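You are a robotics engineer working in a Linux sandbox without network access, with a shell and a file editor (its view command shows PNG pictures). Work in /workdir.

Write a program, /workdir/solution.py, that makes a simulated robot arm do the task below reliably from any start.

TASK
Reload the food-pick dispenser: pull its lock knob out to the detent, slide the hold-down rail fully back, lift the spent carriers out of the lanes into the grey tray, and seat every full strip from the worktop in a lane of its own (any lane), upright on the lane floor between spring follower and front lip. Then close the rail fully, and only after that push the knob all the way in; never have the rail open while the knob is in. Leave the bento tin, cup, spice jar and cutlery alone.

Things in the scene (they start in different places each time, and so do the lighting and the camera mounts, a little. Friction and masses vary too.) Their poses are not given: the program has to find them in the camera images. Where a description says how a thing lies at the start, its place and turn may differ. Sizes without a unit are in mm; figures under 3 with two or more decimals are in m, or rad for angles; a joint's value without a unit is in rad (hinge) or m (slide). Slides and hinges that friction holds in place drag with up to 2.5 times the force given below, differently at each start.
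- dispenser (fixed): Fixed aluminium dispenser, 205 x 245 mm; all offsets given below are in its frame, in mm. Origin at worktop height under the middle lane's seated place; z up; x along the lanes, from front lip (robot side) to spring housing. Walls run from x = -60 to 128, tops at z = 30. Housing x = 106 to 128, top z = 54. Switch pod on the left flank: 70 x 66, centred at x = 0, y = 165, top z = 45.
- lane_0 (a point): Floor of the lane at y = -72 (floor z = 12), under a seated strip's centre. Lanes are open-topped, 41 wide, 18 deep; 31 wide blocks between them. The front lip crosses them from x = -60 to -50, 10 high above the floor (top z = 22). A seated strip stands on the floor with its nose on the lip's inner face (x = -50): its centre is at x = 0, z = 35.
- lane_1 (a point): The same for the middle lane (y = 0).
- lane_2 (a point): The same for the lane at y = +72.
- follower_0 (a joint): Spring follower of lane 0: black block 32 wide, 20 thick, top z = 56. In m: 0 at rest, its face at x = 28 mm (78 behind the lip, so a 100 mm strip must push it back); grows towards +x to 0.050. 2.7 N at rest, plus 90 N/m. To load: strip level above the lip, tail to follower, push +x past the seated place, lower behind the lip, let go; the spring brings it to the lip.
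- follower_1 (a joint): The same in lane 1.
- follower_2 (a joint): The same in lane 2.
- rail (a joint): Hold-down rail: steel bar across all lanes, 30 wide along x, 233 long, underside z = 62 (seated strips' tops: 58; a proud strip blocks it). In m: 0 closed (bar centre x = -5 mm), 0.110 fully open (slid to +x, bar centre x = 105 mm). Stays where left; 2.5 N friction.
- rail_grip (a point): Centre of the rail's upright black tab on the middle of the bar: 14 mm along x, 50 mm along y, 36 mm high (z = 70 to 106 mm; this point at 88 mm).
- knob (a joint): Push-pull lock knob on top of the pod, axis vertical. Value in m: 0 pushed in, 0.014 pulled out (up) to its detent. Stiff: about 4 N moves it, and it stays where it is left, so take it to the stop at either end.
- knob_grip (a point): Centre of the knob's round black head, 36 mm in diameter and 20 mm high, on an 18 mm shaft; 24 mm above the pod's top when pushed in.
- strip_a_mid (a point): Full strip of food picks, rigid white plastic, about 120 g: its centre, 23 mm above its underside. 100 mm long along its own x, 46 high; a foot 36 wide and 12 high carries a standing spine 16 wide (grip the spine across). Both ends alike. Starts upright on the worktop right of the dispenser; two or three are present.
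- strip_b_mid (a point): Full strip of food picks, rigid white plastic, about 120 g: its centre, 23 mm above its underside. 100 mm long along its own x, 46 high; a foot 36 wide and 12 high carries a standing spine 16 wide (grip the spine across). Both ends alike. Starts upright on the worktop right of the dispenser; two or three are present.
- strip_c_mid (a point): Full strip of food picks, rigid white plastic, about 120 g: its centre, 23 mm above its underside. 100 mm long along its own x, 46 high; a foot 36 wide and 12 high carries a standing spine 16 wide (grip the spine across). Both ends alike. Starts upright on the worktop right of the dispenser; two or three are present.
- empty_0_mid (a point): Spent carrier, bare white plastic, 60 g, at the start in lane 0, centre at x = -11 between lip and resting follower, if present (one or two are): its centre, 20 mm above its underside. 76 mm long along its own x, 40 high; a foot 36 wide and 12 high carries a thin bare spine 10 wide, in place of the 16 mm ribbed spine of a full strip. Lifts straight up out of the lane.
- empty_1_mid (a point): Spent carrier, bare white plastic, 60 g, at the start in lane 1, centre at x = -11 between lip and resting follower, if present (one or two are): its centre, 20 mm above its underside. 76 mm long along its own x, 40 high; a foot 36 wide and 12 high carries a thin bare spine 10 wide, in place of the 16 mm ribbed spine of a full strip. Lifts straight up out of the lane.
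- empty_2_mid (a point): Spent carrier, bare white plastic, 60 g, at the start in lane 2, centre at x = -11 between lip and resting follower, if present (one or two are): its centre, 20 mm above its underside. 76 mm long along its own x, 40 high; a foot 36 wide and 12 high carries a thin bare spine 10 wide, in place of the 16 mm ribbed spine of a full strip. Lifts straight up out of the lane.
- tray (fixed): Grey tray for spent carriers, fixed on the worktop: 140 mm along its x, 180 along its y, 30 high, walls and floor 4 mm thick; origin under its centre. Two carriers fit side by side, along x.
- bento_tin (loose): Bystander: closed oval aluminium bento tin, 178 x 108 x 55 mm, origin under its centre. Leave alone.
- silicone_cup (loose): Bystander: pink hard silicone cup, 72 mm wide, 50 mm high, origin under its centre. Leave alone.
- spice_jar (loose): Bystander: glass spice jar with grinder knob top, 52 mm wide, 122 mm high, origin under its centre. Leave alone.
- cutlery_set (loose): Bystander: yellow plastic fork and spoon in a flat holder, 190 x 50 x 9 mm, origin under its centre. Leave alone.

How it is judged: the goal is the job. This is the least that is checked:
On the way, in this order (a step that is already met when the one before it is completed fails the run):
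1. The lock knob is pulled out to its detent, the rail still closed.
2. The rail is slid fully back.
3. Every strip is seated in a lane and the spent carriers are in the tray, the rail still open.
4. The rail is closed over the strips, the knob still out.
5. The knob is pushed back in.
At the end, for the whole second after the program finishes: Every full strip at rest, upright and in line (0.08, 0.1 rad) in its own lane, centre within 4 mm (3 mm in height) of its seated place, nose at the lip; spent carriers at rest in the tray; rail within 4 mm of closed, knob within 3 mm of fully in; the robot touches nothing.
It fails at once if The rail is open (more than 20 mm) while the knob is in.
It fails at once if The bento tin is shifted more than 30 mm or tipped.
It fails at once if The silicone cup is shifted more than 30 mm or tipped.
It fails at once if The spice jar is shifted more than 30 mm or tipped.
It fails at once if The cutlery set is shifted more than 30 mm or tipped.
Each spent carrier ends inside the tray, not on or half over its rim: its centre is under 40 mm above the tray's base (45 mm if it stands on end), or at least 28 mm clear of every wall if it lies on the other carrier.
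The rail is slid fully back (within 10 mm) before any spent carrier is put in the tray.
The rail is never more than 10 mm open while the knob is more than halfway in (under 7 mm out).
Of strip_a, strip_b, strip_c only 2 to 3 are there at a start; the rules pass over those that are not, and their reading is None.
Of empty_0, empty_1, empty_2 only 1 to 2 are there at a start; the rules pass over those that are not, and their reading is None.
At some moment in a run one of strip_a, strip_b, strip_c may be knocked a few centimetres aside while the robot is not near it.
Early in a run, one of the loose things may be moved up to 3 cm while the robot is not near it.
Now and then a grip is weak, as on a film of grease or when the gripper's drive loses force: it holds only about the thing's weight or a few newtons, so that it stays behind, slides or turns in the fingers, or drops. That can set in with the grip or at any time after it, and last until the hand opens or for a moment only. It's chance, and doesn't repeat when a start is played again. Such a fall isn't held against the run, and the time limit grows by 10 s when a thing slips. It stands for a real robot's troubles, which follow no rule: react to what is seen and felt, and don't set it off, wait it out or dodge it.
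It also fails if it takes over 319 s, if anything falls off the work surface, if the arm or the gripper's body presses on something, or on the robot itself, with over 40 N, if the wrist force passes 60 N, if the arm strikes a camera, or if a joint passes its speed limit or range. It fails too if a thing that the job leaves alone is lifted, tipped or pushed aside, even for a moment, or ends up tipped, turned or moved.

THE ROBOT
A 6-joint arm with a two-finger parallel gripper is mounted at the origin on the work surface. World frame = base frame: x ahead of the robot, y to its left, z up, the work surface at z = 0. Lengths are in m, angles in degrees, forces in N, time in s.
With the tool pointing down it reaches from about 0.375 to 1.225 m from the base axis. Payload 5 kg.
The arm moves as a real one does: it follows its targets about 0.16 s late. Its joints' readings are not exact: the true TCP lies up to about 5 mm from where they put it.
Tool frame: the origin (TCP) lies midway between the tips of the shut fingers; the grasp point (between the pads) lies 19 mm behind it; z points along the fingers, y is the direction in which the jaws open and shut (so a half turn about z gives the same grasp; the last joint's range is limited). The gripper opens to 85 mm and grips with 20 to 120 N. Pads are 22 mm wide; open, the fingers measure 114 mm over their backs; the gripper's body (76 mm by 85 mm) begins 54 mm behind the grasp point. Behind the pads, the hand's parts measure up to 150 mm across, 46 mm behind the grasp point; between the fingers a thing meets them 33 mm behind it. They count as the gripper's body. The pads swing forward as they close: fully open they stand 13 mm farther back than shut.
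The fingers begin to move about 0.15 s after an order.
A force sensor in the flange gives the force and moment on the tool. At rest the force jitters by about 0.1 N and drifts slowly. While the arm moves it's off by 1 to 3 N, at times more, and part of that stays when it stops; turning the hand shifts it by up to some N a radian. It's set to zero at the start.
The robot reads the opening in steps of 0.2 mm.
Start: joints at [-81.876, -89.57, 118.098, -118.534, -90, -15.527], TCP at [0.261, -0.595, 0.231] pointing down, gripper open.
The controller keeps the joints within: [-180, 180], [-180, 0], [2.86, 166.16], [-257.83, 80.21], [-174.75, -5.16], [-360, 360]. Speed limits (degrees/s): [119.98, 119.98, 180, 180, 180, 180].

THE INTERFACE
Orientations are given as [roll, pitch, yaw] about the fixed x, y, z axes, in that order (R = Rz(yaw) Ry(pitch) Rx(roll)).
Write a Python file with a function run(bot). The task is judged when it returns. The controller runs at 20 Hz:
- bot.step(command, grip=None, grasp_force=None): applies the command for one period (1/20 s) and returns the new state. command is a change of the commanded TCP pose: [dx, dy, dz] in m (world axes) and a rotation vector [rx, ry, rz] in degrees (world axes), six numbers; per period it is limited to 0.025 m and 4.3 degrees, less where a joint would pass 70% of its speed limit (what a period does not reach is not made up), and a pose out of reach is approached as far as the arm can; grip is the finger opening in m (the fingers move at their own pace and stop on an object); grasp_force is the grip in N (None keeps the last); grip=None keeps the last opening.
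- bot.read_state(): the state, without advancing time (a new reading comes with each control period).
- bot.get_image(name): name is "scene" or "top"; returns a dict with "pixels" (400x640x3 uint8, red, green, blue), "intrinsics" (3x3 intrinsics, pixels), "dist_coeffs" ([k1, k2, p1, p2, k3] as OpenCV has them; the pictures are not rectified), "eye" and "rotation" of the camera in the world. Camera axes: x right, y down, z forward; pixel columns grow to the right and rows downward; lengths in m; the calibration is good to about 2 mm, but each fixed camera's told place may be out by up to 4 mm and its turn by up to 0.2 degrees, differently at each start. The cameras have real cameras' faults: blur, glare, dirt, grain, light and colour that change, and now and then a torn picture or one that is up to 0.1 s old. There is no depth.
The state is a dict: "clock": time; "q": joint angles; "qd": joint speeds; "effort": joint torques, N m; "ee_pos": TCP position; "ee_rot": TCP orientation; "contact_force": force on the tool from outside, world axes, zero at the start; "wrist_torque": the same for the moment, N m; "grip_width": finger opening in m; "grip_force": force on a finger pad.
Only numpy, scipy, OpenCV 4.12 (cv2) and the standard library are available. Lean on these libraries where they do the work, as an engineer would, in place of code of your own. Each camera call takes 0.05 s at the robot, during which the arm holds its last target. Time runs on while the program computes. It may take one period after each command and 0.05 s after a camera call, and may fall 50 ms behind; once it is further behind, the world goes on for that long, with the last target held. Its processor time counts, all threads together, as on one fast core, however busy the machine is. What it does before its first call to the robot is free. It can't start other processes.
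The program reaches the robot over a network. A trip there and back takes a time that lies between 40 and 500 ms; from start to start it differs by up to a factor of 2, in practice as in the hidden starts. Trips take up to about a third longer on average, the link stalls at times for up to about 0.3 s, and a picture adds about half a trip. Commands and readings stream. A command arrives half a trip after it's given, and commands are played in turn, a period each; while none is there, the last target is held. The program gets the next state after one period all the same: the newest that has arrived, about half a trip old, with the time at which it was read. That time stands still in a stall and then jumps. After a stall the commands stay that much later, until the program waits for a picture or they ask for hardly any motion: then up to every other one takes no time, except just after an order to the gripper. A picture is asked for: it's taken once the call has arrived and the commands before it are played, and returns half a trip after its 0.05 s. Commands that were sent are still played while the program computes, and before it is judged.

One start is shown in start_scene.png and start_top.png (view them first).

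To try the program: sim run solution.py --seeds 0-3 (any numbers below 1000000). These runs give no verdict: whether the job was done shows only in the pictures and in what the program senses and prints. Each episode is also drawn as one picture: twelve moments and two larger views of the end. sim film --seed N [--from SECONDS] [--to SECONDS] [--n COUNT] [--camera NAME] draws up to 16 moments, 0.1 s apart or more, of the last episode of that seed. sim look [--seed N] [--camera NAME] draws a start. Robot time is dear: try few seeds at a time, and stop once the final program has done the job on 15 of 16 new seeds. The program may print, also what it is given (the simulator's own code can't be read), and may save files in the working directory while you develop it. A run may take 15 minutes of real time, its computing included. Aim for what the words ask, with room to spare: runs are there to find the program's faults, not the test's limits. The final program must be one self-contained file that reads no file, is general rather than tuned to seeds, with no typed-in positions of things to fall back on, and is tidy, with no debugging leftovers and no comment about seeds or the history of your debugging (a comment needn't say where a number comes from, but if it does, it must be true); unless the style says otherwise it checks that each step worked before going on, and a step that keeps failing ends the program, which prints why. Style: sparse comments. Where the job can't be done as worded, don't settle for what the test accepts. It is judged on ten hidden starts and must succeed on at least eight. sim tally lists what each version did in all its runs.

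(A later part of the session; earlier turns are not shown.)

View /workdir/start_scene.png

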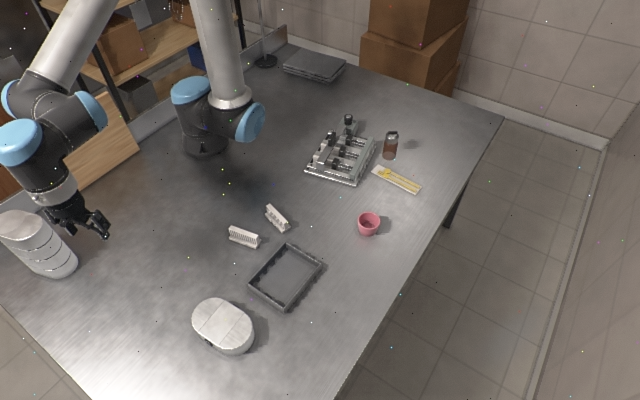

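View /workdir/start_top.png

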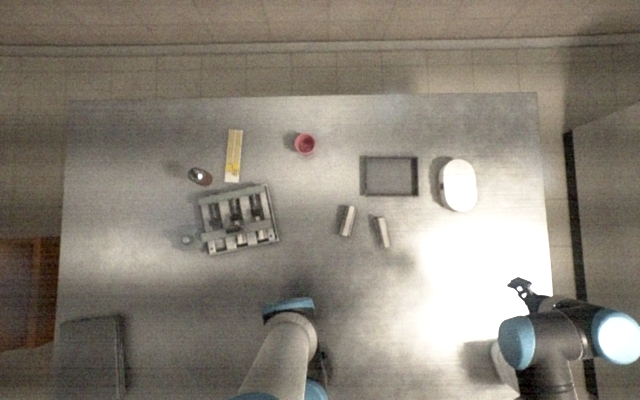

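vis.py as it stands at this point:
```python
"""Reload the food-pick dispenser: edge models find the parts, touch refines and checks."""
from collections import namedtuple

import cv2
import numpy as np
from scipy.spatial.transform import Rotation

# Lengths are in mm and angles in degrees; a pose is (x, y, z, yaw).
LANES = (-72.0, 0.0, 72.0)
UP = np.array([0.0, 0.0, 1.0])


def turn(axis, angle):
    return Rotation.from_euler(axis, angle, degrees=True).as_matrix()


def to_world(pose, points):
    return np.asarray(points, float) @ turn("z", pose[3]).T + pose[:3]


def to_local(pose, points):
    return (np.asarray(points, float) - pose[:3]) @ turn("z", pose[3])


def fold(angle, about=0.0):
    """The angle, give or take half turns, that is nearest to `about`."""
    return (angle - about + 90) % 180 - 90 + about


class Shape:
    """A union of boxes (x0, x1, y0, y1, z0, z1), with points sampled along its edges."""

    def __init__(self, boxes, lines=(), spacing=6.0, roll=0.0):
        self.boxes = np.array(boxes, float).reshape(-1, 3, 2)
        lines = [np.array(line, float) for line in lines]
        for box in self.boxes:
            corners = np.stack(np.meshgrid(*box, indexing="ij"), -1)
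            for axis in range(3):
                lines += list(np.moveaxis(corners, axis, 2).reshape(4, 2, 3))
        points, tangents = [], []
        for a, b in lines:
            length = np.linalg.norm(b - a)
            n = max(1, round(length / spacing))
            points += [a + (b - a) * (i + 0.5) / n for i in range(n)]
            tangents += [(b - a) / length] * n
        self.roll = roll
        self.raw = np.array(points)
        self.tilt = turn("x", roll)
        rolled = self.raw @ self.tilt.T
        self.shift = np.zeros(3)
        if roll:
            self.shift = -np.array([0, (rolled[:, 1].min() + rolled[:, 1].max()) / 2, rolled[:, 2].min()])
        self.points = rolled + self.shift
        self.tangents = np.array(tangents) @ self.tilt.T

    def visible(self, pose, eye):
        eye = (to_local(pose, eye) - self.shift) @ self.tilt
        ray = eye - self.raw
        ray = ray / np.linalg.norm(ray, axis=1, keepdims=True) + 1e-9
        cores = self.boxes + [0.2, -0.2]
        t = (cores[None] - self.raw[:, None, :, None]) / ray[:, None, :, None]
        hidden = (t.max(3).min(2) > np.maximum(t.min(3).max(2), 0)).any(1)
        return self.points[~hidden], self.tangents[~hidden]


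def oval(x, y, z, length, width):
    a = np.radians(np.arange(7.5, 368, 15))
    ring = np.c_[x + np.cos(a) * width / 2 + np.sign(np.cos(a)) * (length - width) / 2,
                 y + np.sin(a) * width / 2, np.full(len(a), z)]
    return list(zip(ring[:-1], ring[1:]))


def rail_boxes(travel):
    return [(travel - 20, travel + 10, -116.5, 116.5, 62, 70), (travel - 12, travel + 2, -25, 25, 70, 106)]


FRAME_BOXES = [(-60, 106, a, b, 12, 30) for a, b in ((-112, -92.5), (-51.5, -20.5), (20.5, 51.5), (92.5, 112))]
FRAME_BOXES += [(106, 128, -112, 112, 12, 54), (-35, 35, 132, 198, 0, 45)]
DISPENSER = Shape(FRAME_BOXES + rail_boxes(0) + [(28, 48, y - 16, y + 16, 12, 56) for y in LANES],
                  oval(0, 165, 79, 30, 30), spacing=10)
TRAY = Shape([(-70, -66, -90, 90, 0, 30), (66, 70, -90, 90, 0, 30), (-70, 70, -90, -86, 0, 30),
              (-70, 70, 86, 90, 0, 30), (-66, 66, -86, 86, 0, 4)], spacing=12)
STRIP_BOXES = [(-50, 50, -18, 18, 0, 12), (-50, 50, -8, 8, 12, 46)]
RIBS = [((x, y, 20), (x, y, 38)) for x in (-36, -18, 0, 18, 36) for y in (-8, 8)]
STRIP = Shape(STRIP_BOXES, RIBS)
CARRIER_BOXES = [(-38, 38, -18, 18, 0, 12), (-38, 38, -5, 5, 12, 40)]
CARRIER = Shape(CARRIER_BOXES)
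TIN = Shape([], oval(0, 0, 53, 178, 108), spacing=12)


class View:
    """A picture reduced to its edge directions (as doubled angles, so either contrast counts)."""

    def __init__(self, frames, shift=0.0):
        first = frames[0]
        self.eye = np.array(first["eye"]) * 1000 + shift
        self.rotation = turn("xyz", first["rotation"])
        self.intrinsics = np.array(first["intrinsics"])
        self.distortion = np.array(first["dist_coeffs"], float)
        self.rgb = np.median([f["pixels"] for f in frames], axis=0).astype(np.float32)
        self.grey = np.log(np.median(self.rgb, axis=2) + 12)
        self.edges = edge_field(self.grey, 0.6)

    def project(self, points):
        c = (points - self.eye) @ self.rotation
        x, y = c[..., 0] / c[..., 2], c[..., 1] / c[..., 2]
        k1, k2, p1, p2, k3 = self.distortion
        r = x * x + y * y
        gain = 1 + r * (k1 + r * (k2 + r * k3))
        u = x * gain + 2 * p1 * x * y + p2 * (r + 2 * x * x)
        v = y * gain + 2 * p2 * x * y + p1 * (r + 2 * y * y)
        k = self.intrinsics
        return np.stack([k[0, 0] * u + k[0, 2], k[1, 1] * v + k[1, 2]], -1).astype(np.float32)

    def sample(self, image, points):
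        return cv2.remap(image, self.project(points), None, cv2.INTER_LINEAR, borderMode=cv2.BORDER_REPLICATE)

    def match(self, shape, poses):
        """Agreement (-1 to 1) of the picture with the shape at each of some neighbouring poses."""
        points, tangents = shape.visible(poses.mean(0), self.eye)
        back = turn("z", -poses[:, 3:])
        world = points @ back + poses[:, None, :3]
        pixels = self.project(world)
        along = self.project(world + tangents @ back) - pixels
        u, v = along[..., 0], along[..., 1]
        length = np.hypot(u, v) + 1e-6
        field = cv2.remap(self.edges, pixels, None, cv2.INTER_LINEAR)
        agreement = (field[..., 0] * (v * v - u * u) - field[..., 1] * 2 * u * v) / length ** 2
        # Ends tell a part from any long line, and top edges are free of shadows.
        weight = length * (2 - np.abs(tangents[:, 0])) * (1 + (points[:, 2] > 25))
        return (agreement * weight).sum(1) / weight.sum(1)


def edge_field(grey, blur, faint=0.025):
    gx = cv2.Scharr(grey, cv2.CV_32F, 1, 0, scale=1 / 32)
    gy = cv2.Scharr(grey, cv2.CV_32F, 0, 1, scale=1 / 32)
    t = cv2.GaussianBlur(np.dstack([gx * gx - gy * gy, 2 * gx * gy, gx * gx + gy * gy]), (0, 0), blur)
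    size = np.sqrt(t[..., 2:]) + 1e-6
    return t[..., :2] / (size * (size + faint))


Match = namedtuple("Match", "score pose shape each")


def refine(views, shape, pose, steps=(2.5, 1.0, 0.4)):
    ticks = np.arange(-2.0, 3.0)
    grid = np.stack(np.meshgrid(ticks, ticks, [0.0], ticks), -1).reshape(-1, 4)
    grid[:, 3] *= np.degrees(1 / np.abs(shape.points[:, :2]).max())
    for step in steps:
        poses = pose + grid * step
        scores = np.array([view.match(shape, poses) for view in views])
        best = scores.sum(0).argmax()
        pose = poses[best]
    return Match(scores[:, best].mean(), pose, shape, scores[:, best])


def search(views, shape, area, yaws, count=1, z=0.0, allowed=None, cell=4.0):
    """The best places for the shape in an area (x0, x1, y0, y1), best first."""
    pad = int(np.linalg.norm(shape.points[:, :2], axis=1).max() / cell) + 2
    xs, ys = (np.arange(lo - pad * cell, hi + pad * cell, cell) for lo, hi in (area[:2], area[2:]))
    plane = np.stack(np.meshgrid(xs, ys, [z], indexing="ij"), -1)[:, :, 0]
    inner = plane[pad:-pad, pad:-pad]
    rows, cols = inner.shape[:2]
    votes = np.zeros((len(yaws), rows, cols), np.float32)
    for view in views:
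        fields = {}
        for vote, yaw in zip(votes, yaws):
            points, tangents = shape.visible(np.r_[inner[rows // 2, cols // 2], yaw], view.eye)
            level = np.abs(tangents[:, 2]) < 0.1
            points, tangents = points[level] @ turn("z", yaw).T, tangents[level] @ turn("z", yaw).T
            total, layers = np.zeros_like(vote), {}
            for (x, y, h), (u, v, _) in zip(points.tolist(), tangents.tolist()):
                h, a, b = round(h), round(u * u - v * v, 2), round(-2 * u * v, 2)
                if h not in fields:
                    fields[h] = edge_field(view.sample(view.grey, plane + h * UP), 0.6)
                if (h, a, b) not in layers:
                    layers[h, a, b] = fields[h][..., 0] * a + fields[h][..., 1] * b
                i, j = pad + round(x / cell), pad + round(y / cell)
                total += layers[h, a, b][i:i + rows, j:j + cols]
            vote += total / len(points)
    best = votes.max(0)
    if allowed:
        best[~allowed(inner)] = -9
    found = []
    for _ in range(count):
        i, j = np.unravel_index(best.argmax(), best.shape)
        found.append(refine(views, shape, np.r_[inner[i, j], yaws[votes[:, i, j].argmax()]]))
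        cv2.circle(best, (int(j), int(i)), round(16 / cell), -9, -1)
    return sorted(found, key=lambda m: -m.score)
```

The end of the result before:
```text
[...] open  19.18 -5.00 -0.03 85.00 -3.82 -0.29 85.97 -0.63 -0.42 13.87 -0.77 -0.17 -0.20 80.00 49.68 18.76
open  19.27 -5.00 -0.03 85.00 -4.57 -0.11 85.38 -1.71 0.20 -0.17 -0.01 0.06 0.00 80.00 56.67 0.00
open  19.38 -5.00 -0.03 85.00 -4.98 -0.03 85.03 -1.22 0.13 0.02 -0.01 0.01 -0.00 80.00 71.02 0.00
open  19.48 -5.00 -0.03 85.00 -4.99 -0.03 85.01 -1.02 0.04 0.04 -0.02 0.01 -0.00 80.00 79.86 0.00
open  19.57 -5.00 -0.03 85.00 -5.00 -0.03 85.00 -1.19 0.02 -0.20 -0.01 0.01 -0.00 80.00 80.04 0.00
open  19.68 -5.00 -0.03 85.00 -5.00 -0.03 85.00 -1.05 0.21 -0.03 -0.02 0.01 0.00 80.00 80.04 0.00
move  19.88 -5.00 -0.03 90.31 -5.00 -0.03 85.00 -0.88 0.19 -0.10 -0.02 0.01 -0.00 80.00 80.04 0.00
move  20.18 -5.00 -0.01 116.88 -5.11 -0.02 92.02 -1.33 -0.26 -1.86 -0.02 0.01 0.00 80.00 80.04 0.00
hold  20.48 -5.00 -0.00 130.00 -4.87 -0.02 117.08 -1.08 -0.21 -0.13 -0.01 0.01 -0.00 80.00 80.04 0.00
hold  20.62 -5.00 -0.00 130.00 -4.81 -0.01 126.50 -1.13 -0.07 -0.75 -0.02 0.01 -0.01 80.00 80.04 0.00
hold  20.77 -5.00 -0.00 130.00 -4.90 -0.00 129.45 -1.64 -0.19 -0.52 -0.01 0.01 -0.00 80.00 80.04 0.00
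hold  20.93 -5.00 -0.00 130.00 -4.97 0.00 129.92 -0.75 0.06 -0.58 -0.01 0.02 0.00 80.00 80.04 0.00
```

```bash
cd /workdir; cat > arm.py <<'E'


class Failure(Exception):
    pass


class Slip(Exception):
    pass


def pointing_down(yaw, pitch=0.0, roll=0.0):
    return Rotation.from_euler("xyz", [180 + roll, pitch, yaw], degrees=True)


class Arm:
    def __init__(self, bot):
        self.bot = bot
        self.clock = -1.0
        self.holding = False
        self.read(bot.read_state())
        self.target, self.attitude = self.position, self.measured_attitude

    def read(self, state):
        self.fresh = state["clock"] > self.clock
        self.clock = state["clock"]
        self.position = np.array(state["ee_pos"]) * 1000
        self.measured_attitude = Rotation.from_euler("xyz", state["ee_rot"], degrees=True)
        self.force = np.array(state["contact_force"])
        self.width = state["grip_width"] * 1000
        self.squeeze = state["grip_force"]

    @property
    def yaw(self):
        return (self.attitude.as_euler("xyz", degrees=True)[2] + 200) % 360 - 200

    def step(self, target=None, attitude=None, opening=None, force=None):
        target = self.target if target is None else target
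        attitude = self.attitude if attitude is None else attitude
        command = np.r_[(target - self.target) / 1000, (attitude * self.attitude.inv()).as_rotvec(degrees=True)]
        self.target, self.attitude = target, attitude
        self.read(self.bot.step(command, None if opening is None else opening / 1000, force))
        if self.holding and self.width < 5:
            self.holding = False
            raise Slip("it slipped out of the fingers")

    def settle(self):
        """Wait until the arm and the fingers rest; return the mean force."""
        for _ in range(4):
            self.step()
        seen = []
        for _ in range(40):
            self.step()
            if self.fresh:
                seen = seen[-3:] + [np.r_[self.force, self.position, self.width / 3]]
                if len(seen) == 4 and np.ptp(seen, axis=0)[3:].max() < 0.2:
                    break
        return np.mean(seen, axis=0)[:3] if seen else self.force

    def move(self, goal, attitude=None, speed=380.0, limit=None):
        """A smooth straight move. With a force limit, return False if something is in the way."""
        start, first, rest = self.target, self.attitude, self.force
        twist = np.zeros(3) if attitude is None else (attitude * first.inv()).as_rotvec()
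        length, angle = np.linalg.norm(goal - start), np.degrees(np.linalg.norm(twist))
        cruise = max(1, int(np.ceil(max(length / speed, angle / 68) / PERIOD)))
        ramp = int(np.clip(max(length * 0.6, angle * 2) / cruise, 3, 9))
        rate = np.convolve(np.ones(cruise), np.hanning(ramp + 2)[1:-1])
        nearest = min(INNER_REACH, np.hypot(*start[:2]), np.hypot(*goal[:2]))
        for share in np.cumsum(rate) / rate.sum():
            point = start + (goal - start) * share
            point[:2] *= max(1.0, nearest / np.hypot(*point[:2]))
            self.step(point, Rotation.from_rotvec(twist * share) * first)
            if limit:
                self.await_reading()
                if (rest - self.force) @ (goal - start) > limit * length:
                    self.step(self.position - (goal - start) / length)
                    return False
        return True

    def await_reading(self):
        for _ in range(20):
            if self.fresh:
                return
            self.step()

    def travel(self, goal, attitude, height):
        """Up to a height, across, and down to the goal."""
        height = max(height, goal[2])
        if self.target[2] < height - 1:
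            self.move(np.r_[self.target[:2], height])
        above = np.r_[goal[:2], height]
        far = np.linalg.norm(above - self.target) > 200
        self.move(above, attitude)
        if far:
            # The controller drops what a joint's speed limit cuts off.
            self.settle()
            if np.linalg.norm(self.position - above) > 1 or (self.measured_attitude * attitude.inv()).magnitude() > 0.005:
                self.settle()
                self.target, self.attitude = self.position, self.measured_attitude
                self.move(above, attitude)
        if height > goal[2]:
            self.move(goal, speed=200)

    def feel(self, direction, distance, limit=3.0, speed=4.0, rest=None):
        """Creep until the force against the motion passes the limit; return where, or None."""
        rest = self.settle() if rest is None else rest
        start = self.target
        for gone in np.arange(1, distance / (speed * PERIOD) + 9) * speed * PERIOD:
            self.step(start + direction * min(gone, distance))
            self.await_reading()
            if (rest - self.force) @ direction > limit:
                contact = self.position
                self.step(self.target + direction * ((contact - self.target) @ direction - 0.3))
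                return contact
        return None

    def open(self, opening):
        self.holding = False
        self.step(opening=opening)
        for _ in range(30):
            self.step()
            if abs(self.width - opening) < 2:
                return

    def grip(self, force):
        self.step(opening=0, force=force)
        for _ in range(25):
            self.step()
            if self.width < 3 or self.squeeze > 0.6 * force:
                break
        self.settle()
        return self.width

    def centre_on(self, size):
        """Close slowly until a pad meets a fixed thing of this size, then centre the jaws on it."""
        rest = self.settle()
        axis = self.attitude.apply([0, 1, 0])
        for opening in np.arange(self.width, size - 7, -0.5):
            self.step(opening=opening, force=20)
            self.await_reading()
            push = (self.force - rest) @ axis
            if abs(push) > 2 or self.squeeze > 3:
                offset = (self.position - self.target) @ axis + np.sign(push) * (self.width - size) / 2
                self.step(opening=self.width + 4)
                self.move(self.target + axis * offset, speed=30)
                return True
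        return False
E
cat > job.py <<'E'


def box_gap(pose, box, points):
    """Horizontal distance of points from a box in some frame; negative inside."""
    p = to_local(pose, points)
    dx = np.maximum(box[0] - p[..., 0], p[..., 0] - box[1])
    dy = np.maximum(box[2] - p[..., 1], p[..., 1] - box[3])
    return np.hypot(np.maximum(dx, 0), np.maximum(dy, 0)) + np.minimum(np.maximum(dx, dy), 0)


class Job:
    def __init__(self, bot):
        self.bot = bot
        self.arm = Arm(bot)
        self.home = self.arm.target
        self.shifts = np.zeros((2, 3))
        self.seated = set()
        self.strips = []
        self.phantoms = []
        self.discarded = 0

    def say(self, text):
        print(f"{self.arm.clock:5.1f} s  {text}")

    def attempt(self, step, what, tries=4):
        for _ in range(tries):
            if step():
                self.say(f"done: {what}")
                return
            self.say(f"did not work: {what}")
        raise Failure(f"could not {what}")

    # Seeing

    def picture(self, camera, frames=3):
        return View([self.bot.get_image(CAMERAS[camera]) for _ in range(frames)], self.shifts[camera])

    def look(self):
        if np.linalg.norm(self.arm.target - self.home) > 1:
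            self.rise()
            self.arm.move(self.home, pointing_down(self.arm.yaw))
            self.arm.settle()
        self.views = [self.picture(0), self.picture(1)]

    def survey(self):
        self.look()
        found = []

        def apart(points):
            free = np.ones(points.shape[:2], bool)
            for m in found:
                free &= np.linalg.norm(points - to_world(m.pose, m.shape.points.mean(0)), axis=-1) > 110
            return free

        for name, shape, yaws in (("dispenser", DISPENSER, np.arange(-45, 46, 3.0)),
                                  ("tray", TRAY, np.arange(-90, 90, 5.0)), ("bento tin", TIN, np.arange(-90, 90, 10.0))):
            found.append(search(self.views, shape, WORKSPACE, yaws, 3, allowed=apart)[0])
            if found[-1].score < 0.2:
                raise Failure(f"cannot see the {name}")
        # Shift the cameras until they agree on these three.
        steps = (4, 2, 1, 0.4)
        gap = np.median([refine(self.views[:1], m.shape, m.pose, steps).pose[:3]
                         - refine(self.views[1:], m.shape, m.pose, steps).pose[:3] for m in found], axis=0)
        self.shifts = np.outer([-0.4, 0.6], gap)
        for view, shift in zip(self.views, self.shifts):
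            view.eye += shift
        self.frame, self.tray, self.tin = (refine(self.views, m.shape, m.pose, steps).pose for m in found)

    def correct(self, offset):
        """Carry an offset felt at the dispenser (in its axes) over to everything seen."""
        offset = turn("z", self.frame[3]) @ offset
        self.shifts += offset
        for pose in (self.frame, self.tray, self.tin):
            pose[:3] += offset

    def find_strips(self):
        self.tin = refine(self.views, TIN, self.tin, (8, 8, 4, 2, 1)).pose

        def open_worktop(points):
            free = (to_local(self.frame, points)[..., 1] < -135) & (box_gap(self.tray, TRAY_BOX, points) > 15)
            for pose in self.phantoms:
                free &= np.linalg.norm(points - pose[:3], axis=-1) > 15
            return free & (box_gap(self.tin, (-35, 35, 0, 0), points) > 68)

        self.strips = []
        for m in search(self.views, STRIP, WORKSPACE, np.arange(-90, 90, 6.0), 16, self.frame[2], open_worktop):
            if m.score > 0.33 and all(box_gap(k.pose, STRIP_BOXES[0], m.pose[:3]) > (16 if m.score > 0.42 else 28)
                                      for k in self.strips):
                self.strips.append(m)
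        del self.strips[len(LANES) - len(self.seated):]

    # Moving about

    def at(self, x, y, z):
        return to_world(self.frame, (x, y, z))

    def local(self, point):
        return to_local(self.frame, point)

    @property
    def along(self):
        return turn("z", self.frame[3])[:, 0]

    def rise(self):
        if self.arm.target[2] < CLEAR_HEIGHT - 1:
            self.arm.move(np.r_[self.arm.target[:2], CLEAR_HEIGHT])

    def reach(self, point, yaw, opening, height=CLEAR_HEIGHT):
        """Bring the empty hand to a point of the dispenser."""
        if self.arm.target[2] < height - 1:
            self.arm.move(np.r_[self.arm.target[:2], height])
        self.arm.step(opening=opening, force=20)
        goal = self.at(*point)
        self.arm.travel(np.r_[goal[:2], height], pointing_down(self.frame[3] + yaw), height)
        self.arm.open(opening)
        self.arm.move(goal, speed=200)

    def obstacles(self, skip=None):
        boxes = [(-70, 137, -123, 123, 0, 30), (28, 128, -112, 112, 0, 56), (-35, 35, 132, 198, 0, 93)]
        boxes += rail_boxes(RAIL_TRAVEL)
        boxes += [(-50, 50, y - 8, y + 8, 0, 58) for y in self.seated | self.unchecked]
        things = [(self.frame, box) for box in boxes] + [(self.tray, TRAY_BOX), (self.tin, (-89, 89, -54, 54, 0, 55))]
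        return things + [(m.pose, (-50, 50, -18, 18, 0, 46)) for m in self.strips if m is not skip]

    def carry(self, goal, yaw, hang, skip=None):
        """Take the held part, whose underside is `hang` below the TCP, over whatever is in between."""
        route = np.linspace(self.arm.target, goal, 40)
        tops = [box[5] for pose, box in self.obstacles(skip) if box_gap(pose, box, route).min() < 58]
        self.arm.travel(goal, pointing_down(yaw), self.frame[2] + max(tops, default=0) + 14 + hang)

    # Knob and rail

    def touch_height(self, x, y, highest, lowest, height=CLEAR_HEIGHT):
        self.reach((x, y, highest), 0, 0, height)
        contact = self.arm.feel(-UP, highest - lowest)
        return None if contact is None else self.local(contact)[2]

    def tab_offset(self, travel, opening):
        self.reach((travel - 5, 0, 84), 0, opening)
        if not self.arm.centre_on(50):
            raise Failure("the rail's tab is not where it should be")
        self.arm.open(66)
        return self.local(self.arm.target)[1]

    def calibrate(self):
        top = self.touch_height(-5, -65, 78, 62)
        if top is None:
            raise Failure("the rail is not where it was seen")
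        self.correct(UP * (top - 70))
        self.correct(np.array([0, self.tab_offset(0, 80), 0]))

    def pull_knob(self):
        arm = self.arm
        self.reach((0, 165, 57), 40, 64)
        pulled = False
        if arm.centre_on(36):
            rest = arm.settle()
            if abs(arm.grip(40) - 36) < 3:
                pulled = arm.feel(UP, 21, STOP_FORCE, rest=rest) is not None
        arm.open(56)
        return pulled

    def slide_rail(self, goal):
        """Slide the rail against its stop; self.rail follows where it is left."""
        arm = self.arm
        sign = 1 if goal else -1
        self.reach((self.rail - 5, 0, 80), 90, 38)
        stop = None
        if arm.centre_on(14):
            rest = arm.settle()
            if abs(arm.grip(20) - 14) < 3:
                if arm.move(self.at(goal - 5 - sign * 8, 0, 80), speed=40, limit=18):
                    stop = arm.feel(self.along * sign, 18, STOP_FORCE, rest=rest)
                arm.settle()
                self.rail = self.local(arm.position)[0] + 5 - sign * (arm.width - 14) / 2
        arm.open(38)
        return stop is not None and abs(self.rail - goal) < (9 if goal else 2)

    def open_rail(self):
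        if not self.slide_rail(RAIL_TRAVEL):
            return False
        self.correct(np.array([self.rail - RAIL_TRAVEL, 0, 0]))
        self.rail = RAIL_TRAVEL
        self.frame[3] += np.degrees(self.tab_offset(RAIL_TRAVEL, 62) / RAIL_TRAVEL)
        return True

    def push_knob(self):
        self.reach((0, 165, 97), 40, 0)
        stop = self.arm.feel(-UP, 23, STOP_FORCE)
        self.rise()
        return stop is not None and self.local(stop)[2] < 81.5

    # Parts

    def set_down(self, depth):
        self.arm.feel(-UP, depth, speed=6)
        self.arm.open(self.arm.width + 20)

    def clear_lane(self, y):
        arm = self.arm
        self.reach((-11, y, 12 + CARRIER_HANG), 0, 34, 80 if abs(self.local(arm.target)[0] + 11) < 1 else CLEAR_HEIGHT)
        self.unchecked.discard(y)
        if arm.grip(20) < 5:
            return
        arm.holding = True
        slot = to_world(self.tray, (0, 38 if self.discarded else -38, 10 + CARRIER_HANG))
        arm.move(arm.target + UP * 22, speed=60)
        self.carry(slot, self.tray[3], CARRIER_HANG)
        self.set_down(10)
        self.discarded += 1

    def pick_strip(self, strip):
        arm = self.arm
        pose = strip.pose
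        arm.step(opening=40, force=20)
        arm.travel(pose[:3] + UP * 110, pointing_down(fold(pose[3], self.frame[3])), 0)
        if refine([self.picture(1, 1)], STRIP, pose, (1.5,)).score < 0.6 * strip.each[1]:
            self.say("the strip has moved")
            return False
        arm.move(pose[:3] + UP * 49, speed=200)
        if arm.feel(-UP, 10, 4, speed=8) is not None:
            return False
        arm.move(pose[:3] + UP * STRIP_HANG, speed=50)
        arm.settle()
        if abs(arm.grip(30) - 16) > 3:
            arm.open(40)
            return False
        arm.holding = True
        return True

    def seat(self, y):
        arm = self.arm
        rest = arm.settle()
        if arm.feel(-UP, 9, speed=6, rest=rest) is not None:
            raise Slip("it does not enter the lane")
        arm.move(self.at(12, y, 26 + STRIP_HANG), speed=40, limit=14)
        pushed = arm.settle()
        self.say(f"spring {(rest - pushed) @ self.along:.1f}")
        floor = arm.feel(-UP, 18, 9, speed=5, rest=pushed)
        self.say(f"floor {None if floor is None else self.local(floor) - UP * STRIP_HANG}")
        lip = arm.feel(-self.along, 22, 2, speed=6, rest=rest)
        self.say(f"lip {None if lip is None else self.local(lip)}")
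        arm.open(34)
        top = self.touch_height(-38, y, 70, 54, 75)
        self.say(f"top {top}")

    def run(self):
        self.rail, self.unchecked = 0.0, set(LANES)
        self.survey()
        self.find_strips()
        self.say(f"{self.frame}")
        self.calibrate()
        self.attempt(self.pull_knob, "pull the knob out")
        self.attempt(self.open_rail, "open the rail")
        self.say(f"{self.frame}")
        self.look()
        for y in LANES:
            try:
                self.clear_lane(y)
            except Slip as e:
                self.say(f"{e} {self.local(self.arm.position)}")
        for _ in range(6):
            self.look()
            self.find_strips()
            self.say(f"{[(m.pose, m.each) for m in self.strips]}")
            if not self.strips:
                break
            strip = max(self.strips, key=lambda m: self.local(m.pose[:3])[1])
            y = [y for y in LANES if y not in self.seated][len(self.strips) - 1]
            try:
                if self.pick_strip(strip):
                    self.carry(self.at(-34, y, 35 + STRIP_HANG), self.frame[3], STRIP_HANG, strip)
                    self.seat(y)
                    self.seated.add(y)
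            except Slip as e:
                self.say(f"{e} {self.local(self.arm.position)}")
                self.arm.open(34)
        self.attempt(lambda: self.slide_rail(0), "close the rail", 1)
        self.attempt(self.push_knob, "push the knob in")


def run(bot):
    job = Job(bot)
    try:
        job.run()
    except Failure as failure:
        job.say(f"stopped: {failure}")
E
python3 - <<'E'
s=open('/workdir/vis.py').read()
s=s.replace('''UP = np.array([0.0, 0.0, 1.0])
''','''UP = np.array([0.0, 0.0, 1.0])
CAMERAS = ("top", "scene")
PERIOD = 0.05
WORKSPACE = (260, 950, -650, 500)
INNER_REACH = 390.0
CLEAR_HEIGHT = 135.0
RAIL_TRAVEL = 110.0
STOP_FORCE = 16.0  # N, well above the drag of the knob and the rail
STRIP_HANG = 23.0  # fingertips above a held part's underside
CARRIER_HANG = 22.0
TRAY_BOX = (-70, 70, -90, 90, 0, 30)
''')
open('/workdir/vis.py','w').write(s)
E
cat > wrap.py <<'E'

import pickle, time, traceback
np.set_printoptions(precision=2,suppress=True,linewidth=200)
_run=run
class Spy:
    def __init__(s,b): s.b=b; s.log=[]; s.ims=[]; s.t=0; s.g=85
    def read_state(s): return s.b.read_state()
    def step(s,c,g=None,f=None):
        r=s.b.step(c,g,f); s.t=r['clock']
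        if g is not None: s.g=g*1000
        s.log.append(np.r_[s.t,r['ee_pos']*1000,r['ee_rot'][2],r['contact_force'],r['wrist_torque'],s.g,r['grip_width']*1000,r['grip_force']]); return r
    def get_image(s,n):
        r=s.b.get_image(n); s.ims.append((s.t,n,r)); return r
_J=[];_i=Job.__init__
def _init(self,b): _J.append(self); _i(self,b)
Job.__init__=_init
def run(bot):
    s=Spy(bot)
    try: _run(s)
    except Exception: print(traceback.format_exc()); raise
    finally:
        j=_J[-1]; pickle.dump(dict(log=np.array(s.log),ims=s.ims,**{k:getattr(j,k,None) for k in ('frame','tray','tin','shifts')}),open('/workdir/data/run_SEED.pkl','wb'))
E
cat > go.sh <<'E'
#!/bin/bash
cd /workdir; cat vis.py arm.py job.py > solution.py
for s in "$@"; do (cat solution.py $EXTRA; sed "s/SEED/$s/" wrap.py) > dev.py; sim run dev.py --seeds $s | grep -v '^1 run\|printed:'; done
E
cat > lg.py <<'E'
import sys,pickle,numpy as np
from vis import *
d=pickle.load(open(f'/workdir/data/run_{sys.argv[1]}.pkl','rb')); a,b=map(float,sys.argv[2:4]); n=int(sys.argv[4])
L=d['log']; F=d['frame']
for r in L[(L[:,0]>=a)&(L[:,0]<=b)][::n]:
    print('%.2f |'%r[0],*['%.1f'%x for x in to_local(F,r[1:4])],'| F',*['%.1f'%x for x in r[5:8]@turn('z',F[3])],'| g',*['%.1f'%x for x in r[11:]])
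E
chmod +x go.sh; time ./go.sh 3 8
```

```text
seed 3: ran (193.81 s, 2.67 s of it while the program computed)
  peaks (forces smoothed over 0.04 s; joint_speed as a share of its limit): {'wrist_N': 43.65, 'joint_speed': 0.52}
      0.0 s  [461.9  133.4    0.     1.99]
     27.4 s  done: pull the knob out
     45.8 s  done: open the rail
     45.8 s  [463.09 133.     0.15   1.64]
     77.5 s  [(array([ 376.  , -355.4 ,    0.15,   -7.72]), array([0.64, 0.6 ])), (array([ 341.4 , -172.9 ,    0.15,  -45.14]), array([0.6, 0.6])), (array([ 515.  , -344.6 ,    0.15,  -37.03]), array([0.63, 0.55]))]
     93.6 s  spring 6.1
     96.8 s  floor [11.46 72.04 12.17]
     98.8 s  lip [ 2.12 72.04 35.36]
    104.5 s  top 58.001499252263784
    108.4 s  [(array([ 375.6 , -355.  ,    0.15,   -7.72]), array([0.64, 0.6 ])), (array([ 515.  , -345.  ,    0.15,  -37.26]), array([0.63, 0.56]))]
    124.8 s  spring 5.8
    127.8 s  floor [11.48  0.08 12.05]
    129.7 s  lip [ 2.69  0.03 35.3 ]
    135.2 s  top 57.964688142935394
    138.9 s  [(array([ 376.  , -355.4 ,    0.15,   -7.72]), array([0.64, 0.59]))]
    154.4 s  spring 5.3
    157.4 s  floor [ 11.54 -71.89  12.17]
    159.0 s  lip [  4.23 -71.96  35.4 ]
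    164.6 s  top 57.9856728477425
    168.0 s  []
    184.1 s  done: close the rail
    192.4 s  done: push the knob in
seed 3 drawn, picture: /workdir/pics/film_26_3.png
seed 8: ran (166.5 s, 2.47 s of it while the program computed)
  peaks (forces smoothed over 0.04 s; joint_speed as a share of its limit): {'wrist_N': 48.19, 'joint_speed': 0.51}
      0.0 s  [499.6   41.4    0.     6.72]
     28.0 s  done: pull the knob out
     46.1 s  done: open the rail
     46.1 s  [497.23  42.34   0.1    6.5 ]
     78.4 s  [(array([ 451.4 , -181.  ,    0.1 ,  -19.72]), array([0.54, 0.52])), (array([ 391.9 , -420.9 ,    0.1 ,  -55.99]), array([0.34, 0.43]))]
     94.6 s  spring 6.1
     97.7 s  floor [11.49  0.15 12.17]
    100.2 s  lip [-0.78  0.07 35.39]
    105.9 s  top 58.0228952955815
    109.4 s  [(array([ 392.  , -421.  ,    0.1 ,  -55.87]), array([0.36, 0.43]))]
    125.5 s  spring 6.0
    128.6 s  floor [ 11.53 -71.83  12.08]
    131.1 s  lip [ -1.   -71.89  35.25]
    136.9 s  top 58.021749565942706
    140.2 s  []
    156.7 s  done: close the rail
    165.0 s  done: push the knob in
seed 8 drawn, picture: /workdir/pics/film_27_8.png

real	3m10.952s
user	0m0.053s
sys	0m0.016s
```

View /workdir/pics/film_26_3.png

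```bash
cd /workdir; cat > pk.py <<'E'
import sys,pickle,numpy as np
from vis import *
from scipy.signal import find_peaks
for s in sys.argv[1:]:
    d=pickle.load(open(f'/workdir/data/run_{s}.pkl','rb')); L=d['log']; f=np.linalg.norm(L[:,5:8],axis=1)
    print(s,*['%.0fN@%.1f'%(f[i],L[i,0]) for i in find_peaks(f,height=22,distance=30)[0]])
E
python3 pk.py 3 8; python3 lg.py 8 19 42 5; echo; python3 lg.py 8 96.5 100.5 3
```

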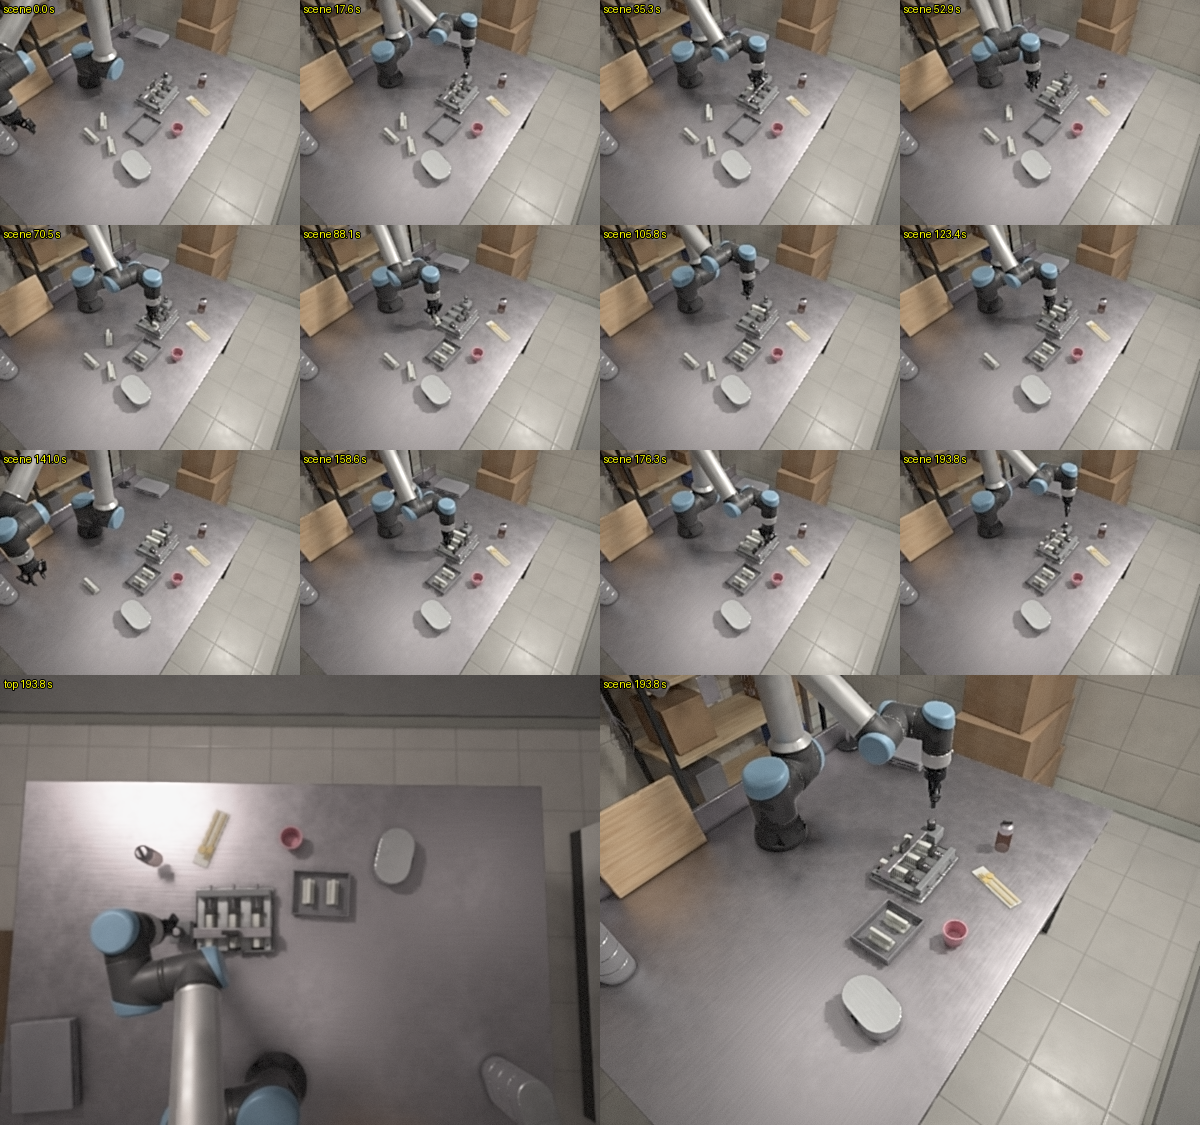

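```text
3 44N@27.1 45N@39.7 24N@63.5 24N@73.9 32N@97.0 28N@104.6 27N@127.9 30N@135.3 29N@157.5 29N@164.7 44N@183.4 42N@192.0
8 25N@9.9 30N@15.8 50N@27.7 44N@39.7 27N@64.2 29N@75.0 34N@97.8 33N@106.1 35N@128.8 32N@137.0 51N@155.9 39N@164.7
19.02 | 1.6 165.0 57.0 | F 6.4 2.0 0.2 | g 64.0 64.0 0.0
19.27 | 1.6 165.0 57.0 | F 6.5 2.2 0.1 | g 62.0 64.0 0.0
19.52 | 1.6 165.0 57.0 | F 6.5 2.2 0.3 | g 59.5 62.6 0.0
19.77 | 1.6 165.0 57.0 | F 6.6 2.1 0.2 | g 57.0 60.0 0.0
20.02 | 1.6 165.0 57.0 | F 6.4 2.1 0.1 | g 54.5 57.6 0.0
20.27 | 1.6 165.0 57.0 | F 6.1 2.3 0.2 | g 52.0 55.0 0.0
20.52 | 1.6 165.0 57.0 | F 6.3 2.2 0.2 | g 49.5 52.6 0.0
20.77 | 1.6 165.0 57.0 | F 6.6 2.3 0.1 | g 47.0 50.0 0.0
21.02 | 1.6 165.0 57.0 | F 6.1 2.3 0.2 | g 44.5 47.5 0.0
21.27 | 1.6 165.0 57.0 | F 6.4 2.3 -0.1 | g 42.0 45.1 0.0
21.52 | 1.6 165.0 57.0 | F 6.4 2.3 -0.0 | g 39.5 42.5 0.0
21.77 | 1.6 165.0 57.0 | F 6.2 2.2 0.0 | g 37.0 40.1 0.0
22.02 | 1.6 165.0 57.0 | F 6.1 2.3 0.2 | g 34.5 37.5 0.0
22.27 | 1.4 165.4 57.1 | F -4.6 9.2 15.8 | g 41.2 35.5 18.3
22.52 | 1.3 165.4 57.0 | F 6.3 2.5 0.1 | g 41.2 41.2 0.0
22.77 | 1.2 165.5 57.0 | F 6.3 1.9 0.2 | g 0.0 41.2 0.0
23.02 | 1.2 165.5 57.0 | F 6.5 2.3 0.0 | g 0.0 36.4 0.0
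23.28 | 1.2 165.6 57.2 | F 1.5 2.8 9.4 | g 0.0 34.8 41.8
23.52 | 1.2 165.6 57.2 | F 1.6 2.6 9.2 | g 0.0 34.8 41.8
23.77 | 1.2 165.6 57.2 | F 4.0 2.8 3.9 | g 0.0 34.8 41.2
24.02 | 1.1 165.6 57.8 | F 9.4 2.8 -5.7 | g 0.0 34.8 40.4
24.27 | 1.1 165.6 58.8 | F 9.5 2.7 -5.9 | g 0.0 34.8 40.4
24.52 | 1.1 165.6 59.8 | F 9.7 3.0 -5.7 | g 0.0 34.8 40.4
24.77 | 1.1 165.6 60.8 | F 9.2 2.7 -5.9 | g 0.0 34.8 40.4
25.02 | 1.1 165.6 61.8 | F 10.2 3.2 -6.0 | g 0.0 34.8 40.4
25.27 | 1.1 165.6 62.8 | F 10.3 3.0 -5.7 | g 0.0 34.8 40.4
25.52 | 1.1 165.6 63.8 | F 9.7 3.3 -6.2 | g 0.0 34.8 40.4
25.77 | 1.1 165.6 64.8 | F 9.6 3.0 -6.3 | g 0.0 34.8 40.4
26.02 | 1.1 165.6 65.8 | F 10.0 2.9 -6.1 | g 0.0 34.8 40.4
26.27 | 1.1 165.6 66.8 | F 9.7 2.7 -6.1 | g 0.0 34.8 40.4
26.52 | 1.1 165.6 67.8 | F 10.1 3.2 -6.1 | g 0.0 34.8 40.4
26.77 | 1.1 165.6 68.8 | F 9.5 3.1 -6.1 | g 0.0 34.8 40.4
27.02 | 1.1 165.6 69.8 | F 9.2 3.1 -6.3 | g 0.0 34.8 40.4
27.27 | 1.1 165.6 70.8 | F 9.6 3.2 -6.1 | g 0.0 34.8 40.4
27.52 | 0.9 165.5 71.6 | F 18.8 2.8 -23.3 | g 0.0 34.8 42.1
27.77 | 1.0 165.5 71.5 | F 15.0 3.9 -13.7 | g 56.0 34.6 46.4
28.02 | 1.1 165.5 71.2 | F 6.5 2.0 0.0 | g 56.0 55.9 0.0
28.27 | 1.1 165.5 71.5 | F 6.8 2.2 -0.7 | g 56.0 55.9 0.0
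28.53 | 1.1 165.5 94.7 | F 7.9 1.6 -2.1 | g 56.0 55.9 0.0
28.77 | 1.6 165.5 129.4 | F 5.9 1.9 0.7 | g 38.0 55.9 0.0
29.02 | 1.1 160.6 134.7 | F 7.7 2.8 0.1 | g 38.0 38.5 0.0
29.27 | 0.4 122.3 134.9 | F 7.3 3.9 0.8 | g 38.0 38.1 0.0
29.52 | -0.7 68.1 134.9 | F 6.8 4.6 -1.7 | g 38.0 38.1 0.0
29.77 | -2.0 16.8 134.9 | F 5.8 4.3 -0.0 | g 38.0 38.1 0.0
30.02 | -2.6 1.0 134.6 | F 5.8 4.8 1.0 | g 38.0 38.1 0.0
30.27 | -2.3 -0.1 111.9 | F 4.8 4.6 0.3 | g 38.0 38.1 0.0
30.52 | -3.0 0.0 83.2 | F 6.1 5.6 -1.4 | g 38.0 38.1 0.0
30.77 | -2.8 0.0 80.1 | F 6.6 5.1 -0.2 | g 38.0 38.1 0.0
31.02 | -2.8 -0.0 80.0 | F 6.5 5.1 -0.1 | g 37.6 38.1 0.0
31.27 | -2.8 -0.0 80.0 | F 6.3 5.3 -0.1 | g 35.1 38.1 0.0
31.52 | -2.8 -0.0 80.0 | F 6.4 5.2 0.1 | g 32.6 35.7 0.0
31.77 | -2.8 -0.0 80.0 | F 6.5 5.3 0.2 | g 30.1 33.3 0.0
32.02 | -2.8 -0.0 80.0 | F 6.4 5.3 -0.1 | g 27.6 30.7 0.0
32.27 | -2.8 -0.0 80.0 | F 6.5 5.1 -0.1 | g 25.1 28.3 0.0
32.52 | -2.8 -0.0 80.0 | F 6.1 5.3 -0.0 | g 22.6 25.8 0.0
32.77 | -2.8 -0.0 80.0 | F 6.3 5.1 -0.3 | g 20.1 23.2 0.0
33.03 | -2.8 -0.0 80.0 | F 6.1 5.4 -0.1 | g 17.6 20.6 0.0
33.27 | -2.8 -0.0 80.0 | F 6.2 5.1 -0.2 | g 15.1 18.2 0.0
33.52 | -3.0 -0.0 79.9 | F 0.2 5.4 5.7 | g 21.1 15.8 2.9
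33.77 | -3.1 -0.0 80.0 | F 6.5 5.1 0.1 | g 21.1 20.8 0.0
34.02 | -4.2 -0.0 80.0 | F 6.2 5.1 0.2 | g 21.1 21.2 0.0
34.27 | -4.3 -0.0 80.0 | F 6.4 5.2 0.1 | g 0.0 21.2 0.0
34.52 | -4.2 -0.0 80.1 | F 3.3 7.2 7.8 | g 0.0 13.6 27.8
34.77 | -4.2 -0.0 80.1 | F 7.0 6.0 2.6 | g 0.0 13.6 27.0
35.02 | -4.2 -0.0 80.1 | F 7.0 5.8 2.6 | g 0.0 13.6 27.0
35.27 | -3.6 0.0 80.1 | F -0.4 6.8 10.5 | g 0.0 13.6 28.2
35.52 | 4.3 0.0 80.1 | F 0.2 6.3 9.5 | g 0.0 13.6 28.0
35.77 | 14.1 0.0 80.1 | F 0.3 5.9 9.3 | g 0.0 13.6 28.0
36.02 | 24.1 0.0 80.1 | F -0.0 4.7 8.4 | g 0.0 13.6 27.9
36.27 | 34.1 0.0 80.1 | F -0.2 3.7 8.7 | g 0.0 13.6 27.9
36.52 | 44.0 0.0 80.1 | F -0.5 3.4 7.7 | g 0.0 13.6 27.8
36.77 | 54.0 -0.0 80.1 | F 0.0 1.9 7.6 | g 0.0 13.6 27.8
37.02 | 63.9 -0.0 80.1 | F 0.1 1.6 7.9 | g 0.0 13.6 27.8
37.28 | 74.2 -0.0 80.1 | F -0.2 0.8 6.7 | g 0.0 13.6 27.7
37.52 | 83.9 -0.0 80.2 | F -0.3 0.2 7.1 | g 0.0 13.6 27.7
37.77 | 93.8 -0.0 80.2 | F -0.5 -0.3 6.5 | g 0.0 13.6 27.7
38.02 | 99.2 -0.0 80.2 | F 0.4 -0.7 6.7 | g 0.0 13.6 27.7
38.27 | 100.4 -0.0 80.2 | F 0.3 -1.0 6.8 | g 0.0 13.6 27.7
38.52 | 101.5 -0.0 80.2 | F 0.3 -0.8 6.4 | g 0.0 13.6 27.6
38.77 | 102.5 -0.0 80.2 | F 0.3 -0.8 6.8 | g 0.0 13.6 27.6
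39.02 | 103.5 -0.0 80.2 | F 0.1 -0.9 6.7 | g 0.0 13.6 27.6
39.27 | 104.5 -0.0 80.2 | F 0.2 -0.8 6.9 | g 0.0 13.6 27.6
39.52 | 105.0 -0.0 80.1 | F -16.1 -1.2 22.0 | g 0.0 13.6 30.0
39.77 | 105.0 -0.1 80.1 | F -13.8 -2.3 19.2 | g 0.0 13.6 29.4
40.02 | 104.8 -0.1 80.2 | F 4.2 -2.3 2.1 | g 0.0 13.6 26.9
40.27 | 104.8 -0.1 80.2 | F 4.9 -2.4 1.7 | g 38.0 13.6 26.9
40.52 | 104.7 0.4 80.0 | F 6.0 5.4 0.2 | g 38.0 31.8 0.0
40.77 | 104.7 0.4 80.0 | F 5.9 5.2 0.1 | g 38.0 38.1 0.0
41.02 | 104.4 0.5 87.5 | F 6.1 5.5 -1.9 | g 38.0 38.1 0.0
41.27 | 105.1 0.3 124.0 | F 6.0 5.3 -0.4 | g 62.0 38.1 0.0
41.52 | 104.8 0.4 134.4 | F 6.5 5.6 -0.1 | g 62.0 48.8 0.0
41.77 | 104.7 0.4 134.9 | F 6.1 5.8 -0.3 | g 62.0 62.0 0.0

96.53 | 11.4 0.2 40.5 | F -0.8 -0.5 0.6 | g 0.0 15.5 29.4
96.68 | 11.4 0.2 39.8 | F -1.1 -0.2 0.9 | g 0.0 15.5 29.4
96.83 | 11.4 0.2 39.0 | F -0.7 -0.7 0.8 | g 0.0 15.5 29.4
96.98 | 11.4 0.2 38.3 | F -1.2 -0.9 1.1 | g 0.0 15.5 29.4
97.13 | 11.4 0.2 37.5 | F -0.7 -0.7 1.1 | g 0.0 15.5 29.4
97.28 | 11.4 0.2 36.8 | F -1.0 -0.7 0.8 | g 0.0 15.5 29.4
97.43 | 11.4 0.2 36.1 | F -1.0 -0.6 1.2 | g 0.0 15.5 29.4
97.58 | 11.4 0.2 35.3 | F -1.7 -0.4 3.0 | g 0.0 15.5 29.7
97.73 | 11.9 0.0 35.1 | F -6.1 2.3 21.6 | g 0.0 15.5 32.3
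97.88 | 12.5 -0.2 35.0 | F -8.3 3.5 31.6 | g 0.0 15.5 33.7
98.03 | 11.6 -0.1 35.2 | F 0.4 -2.0 3.1 | g 0.0 15.5 29.8
98.18 | 10.6 -0.0 35.3 | F -0.0 -1.6 2.0 | g 0.0 15.5 29.6
98.33 | 9.7 0.0 35.3 | F -0.4 -2.1 1.8 | g 0.0 15.5 29.6
98.48 | 8.8 0.0 35.3 | F -0.1 -1.9 2.1 | g 0.0 15.5 29.6
98.63 | 7.9 0.0 35.3 | F 0.1 -2.1 1.7 | g 0.0 15.5 29.6
98.78 | 7.0 0.0 35.3 | F 0.3 -2.2 1.7 | g 0.0 15.5 29.6
98.93 | 6.1 0.0 35.3 | F 0.4 -1.8 1.4 | g 0.0 15.5 29.6
99.08 | 5.2 0.0 35.3 | F 0.5 -2.1 1.4 | g 0.0 15.5 29.6
99.23 | 4.3 0.0 35.3 | F 0.5 -1.8 1.5 | g 0.0 15.5 29.5
99.39 | 3.4 0.0 35.3 | F 0.3 -1.9 1.0 | g 0.0 15.5 29.5
99.53 | 2.5 0.0 35.3 | F 0.8 -1.9 1.4 | g 0.0 15.5 29.5
99.69 | 1.6 0.0 35.3 | F 1.0 -2.0 1.5 | g 0.0 15.5 29.5
99.83 | 0.7 0.0 35.3 | F 1.1 -2.0 1.4 | g 0.0 15.5 29.5
99.98 | -0.2 0.0 35.3 | F 1.1 -1.9 0.9 | g 0.0 15.5 29.5
100.13 | -0.8 0.1 35.4 | F 8.0 0.2 -3.0 | g 0.0 15.5 29.2
100.28 | -1.1 0.0 35.7 | F 14.4 1.2 -4.5 | g 34.0 15.5 29.3
100.43 | -1.0 0.0 35.8 | F 9.5 0.9 -1.2 | g 34.0 15.5 29.7
```

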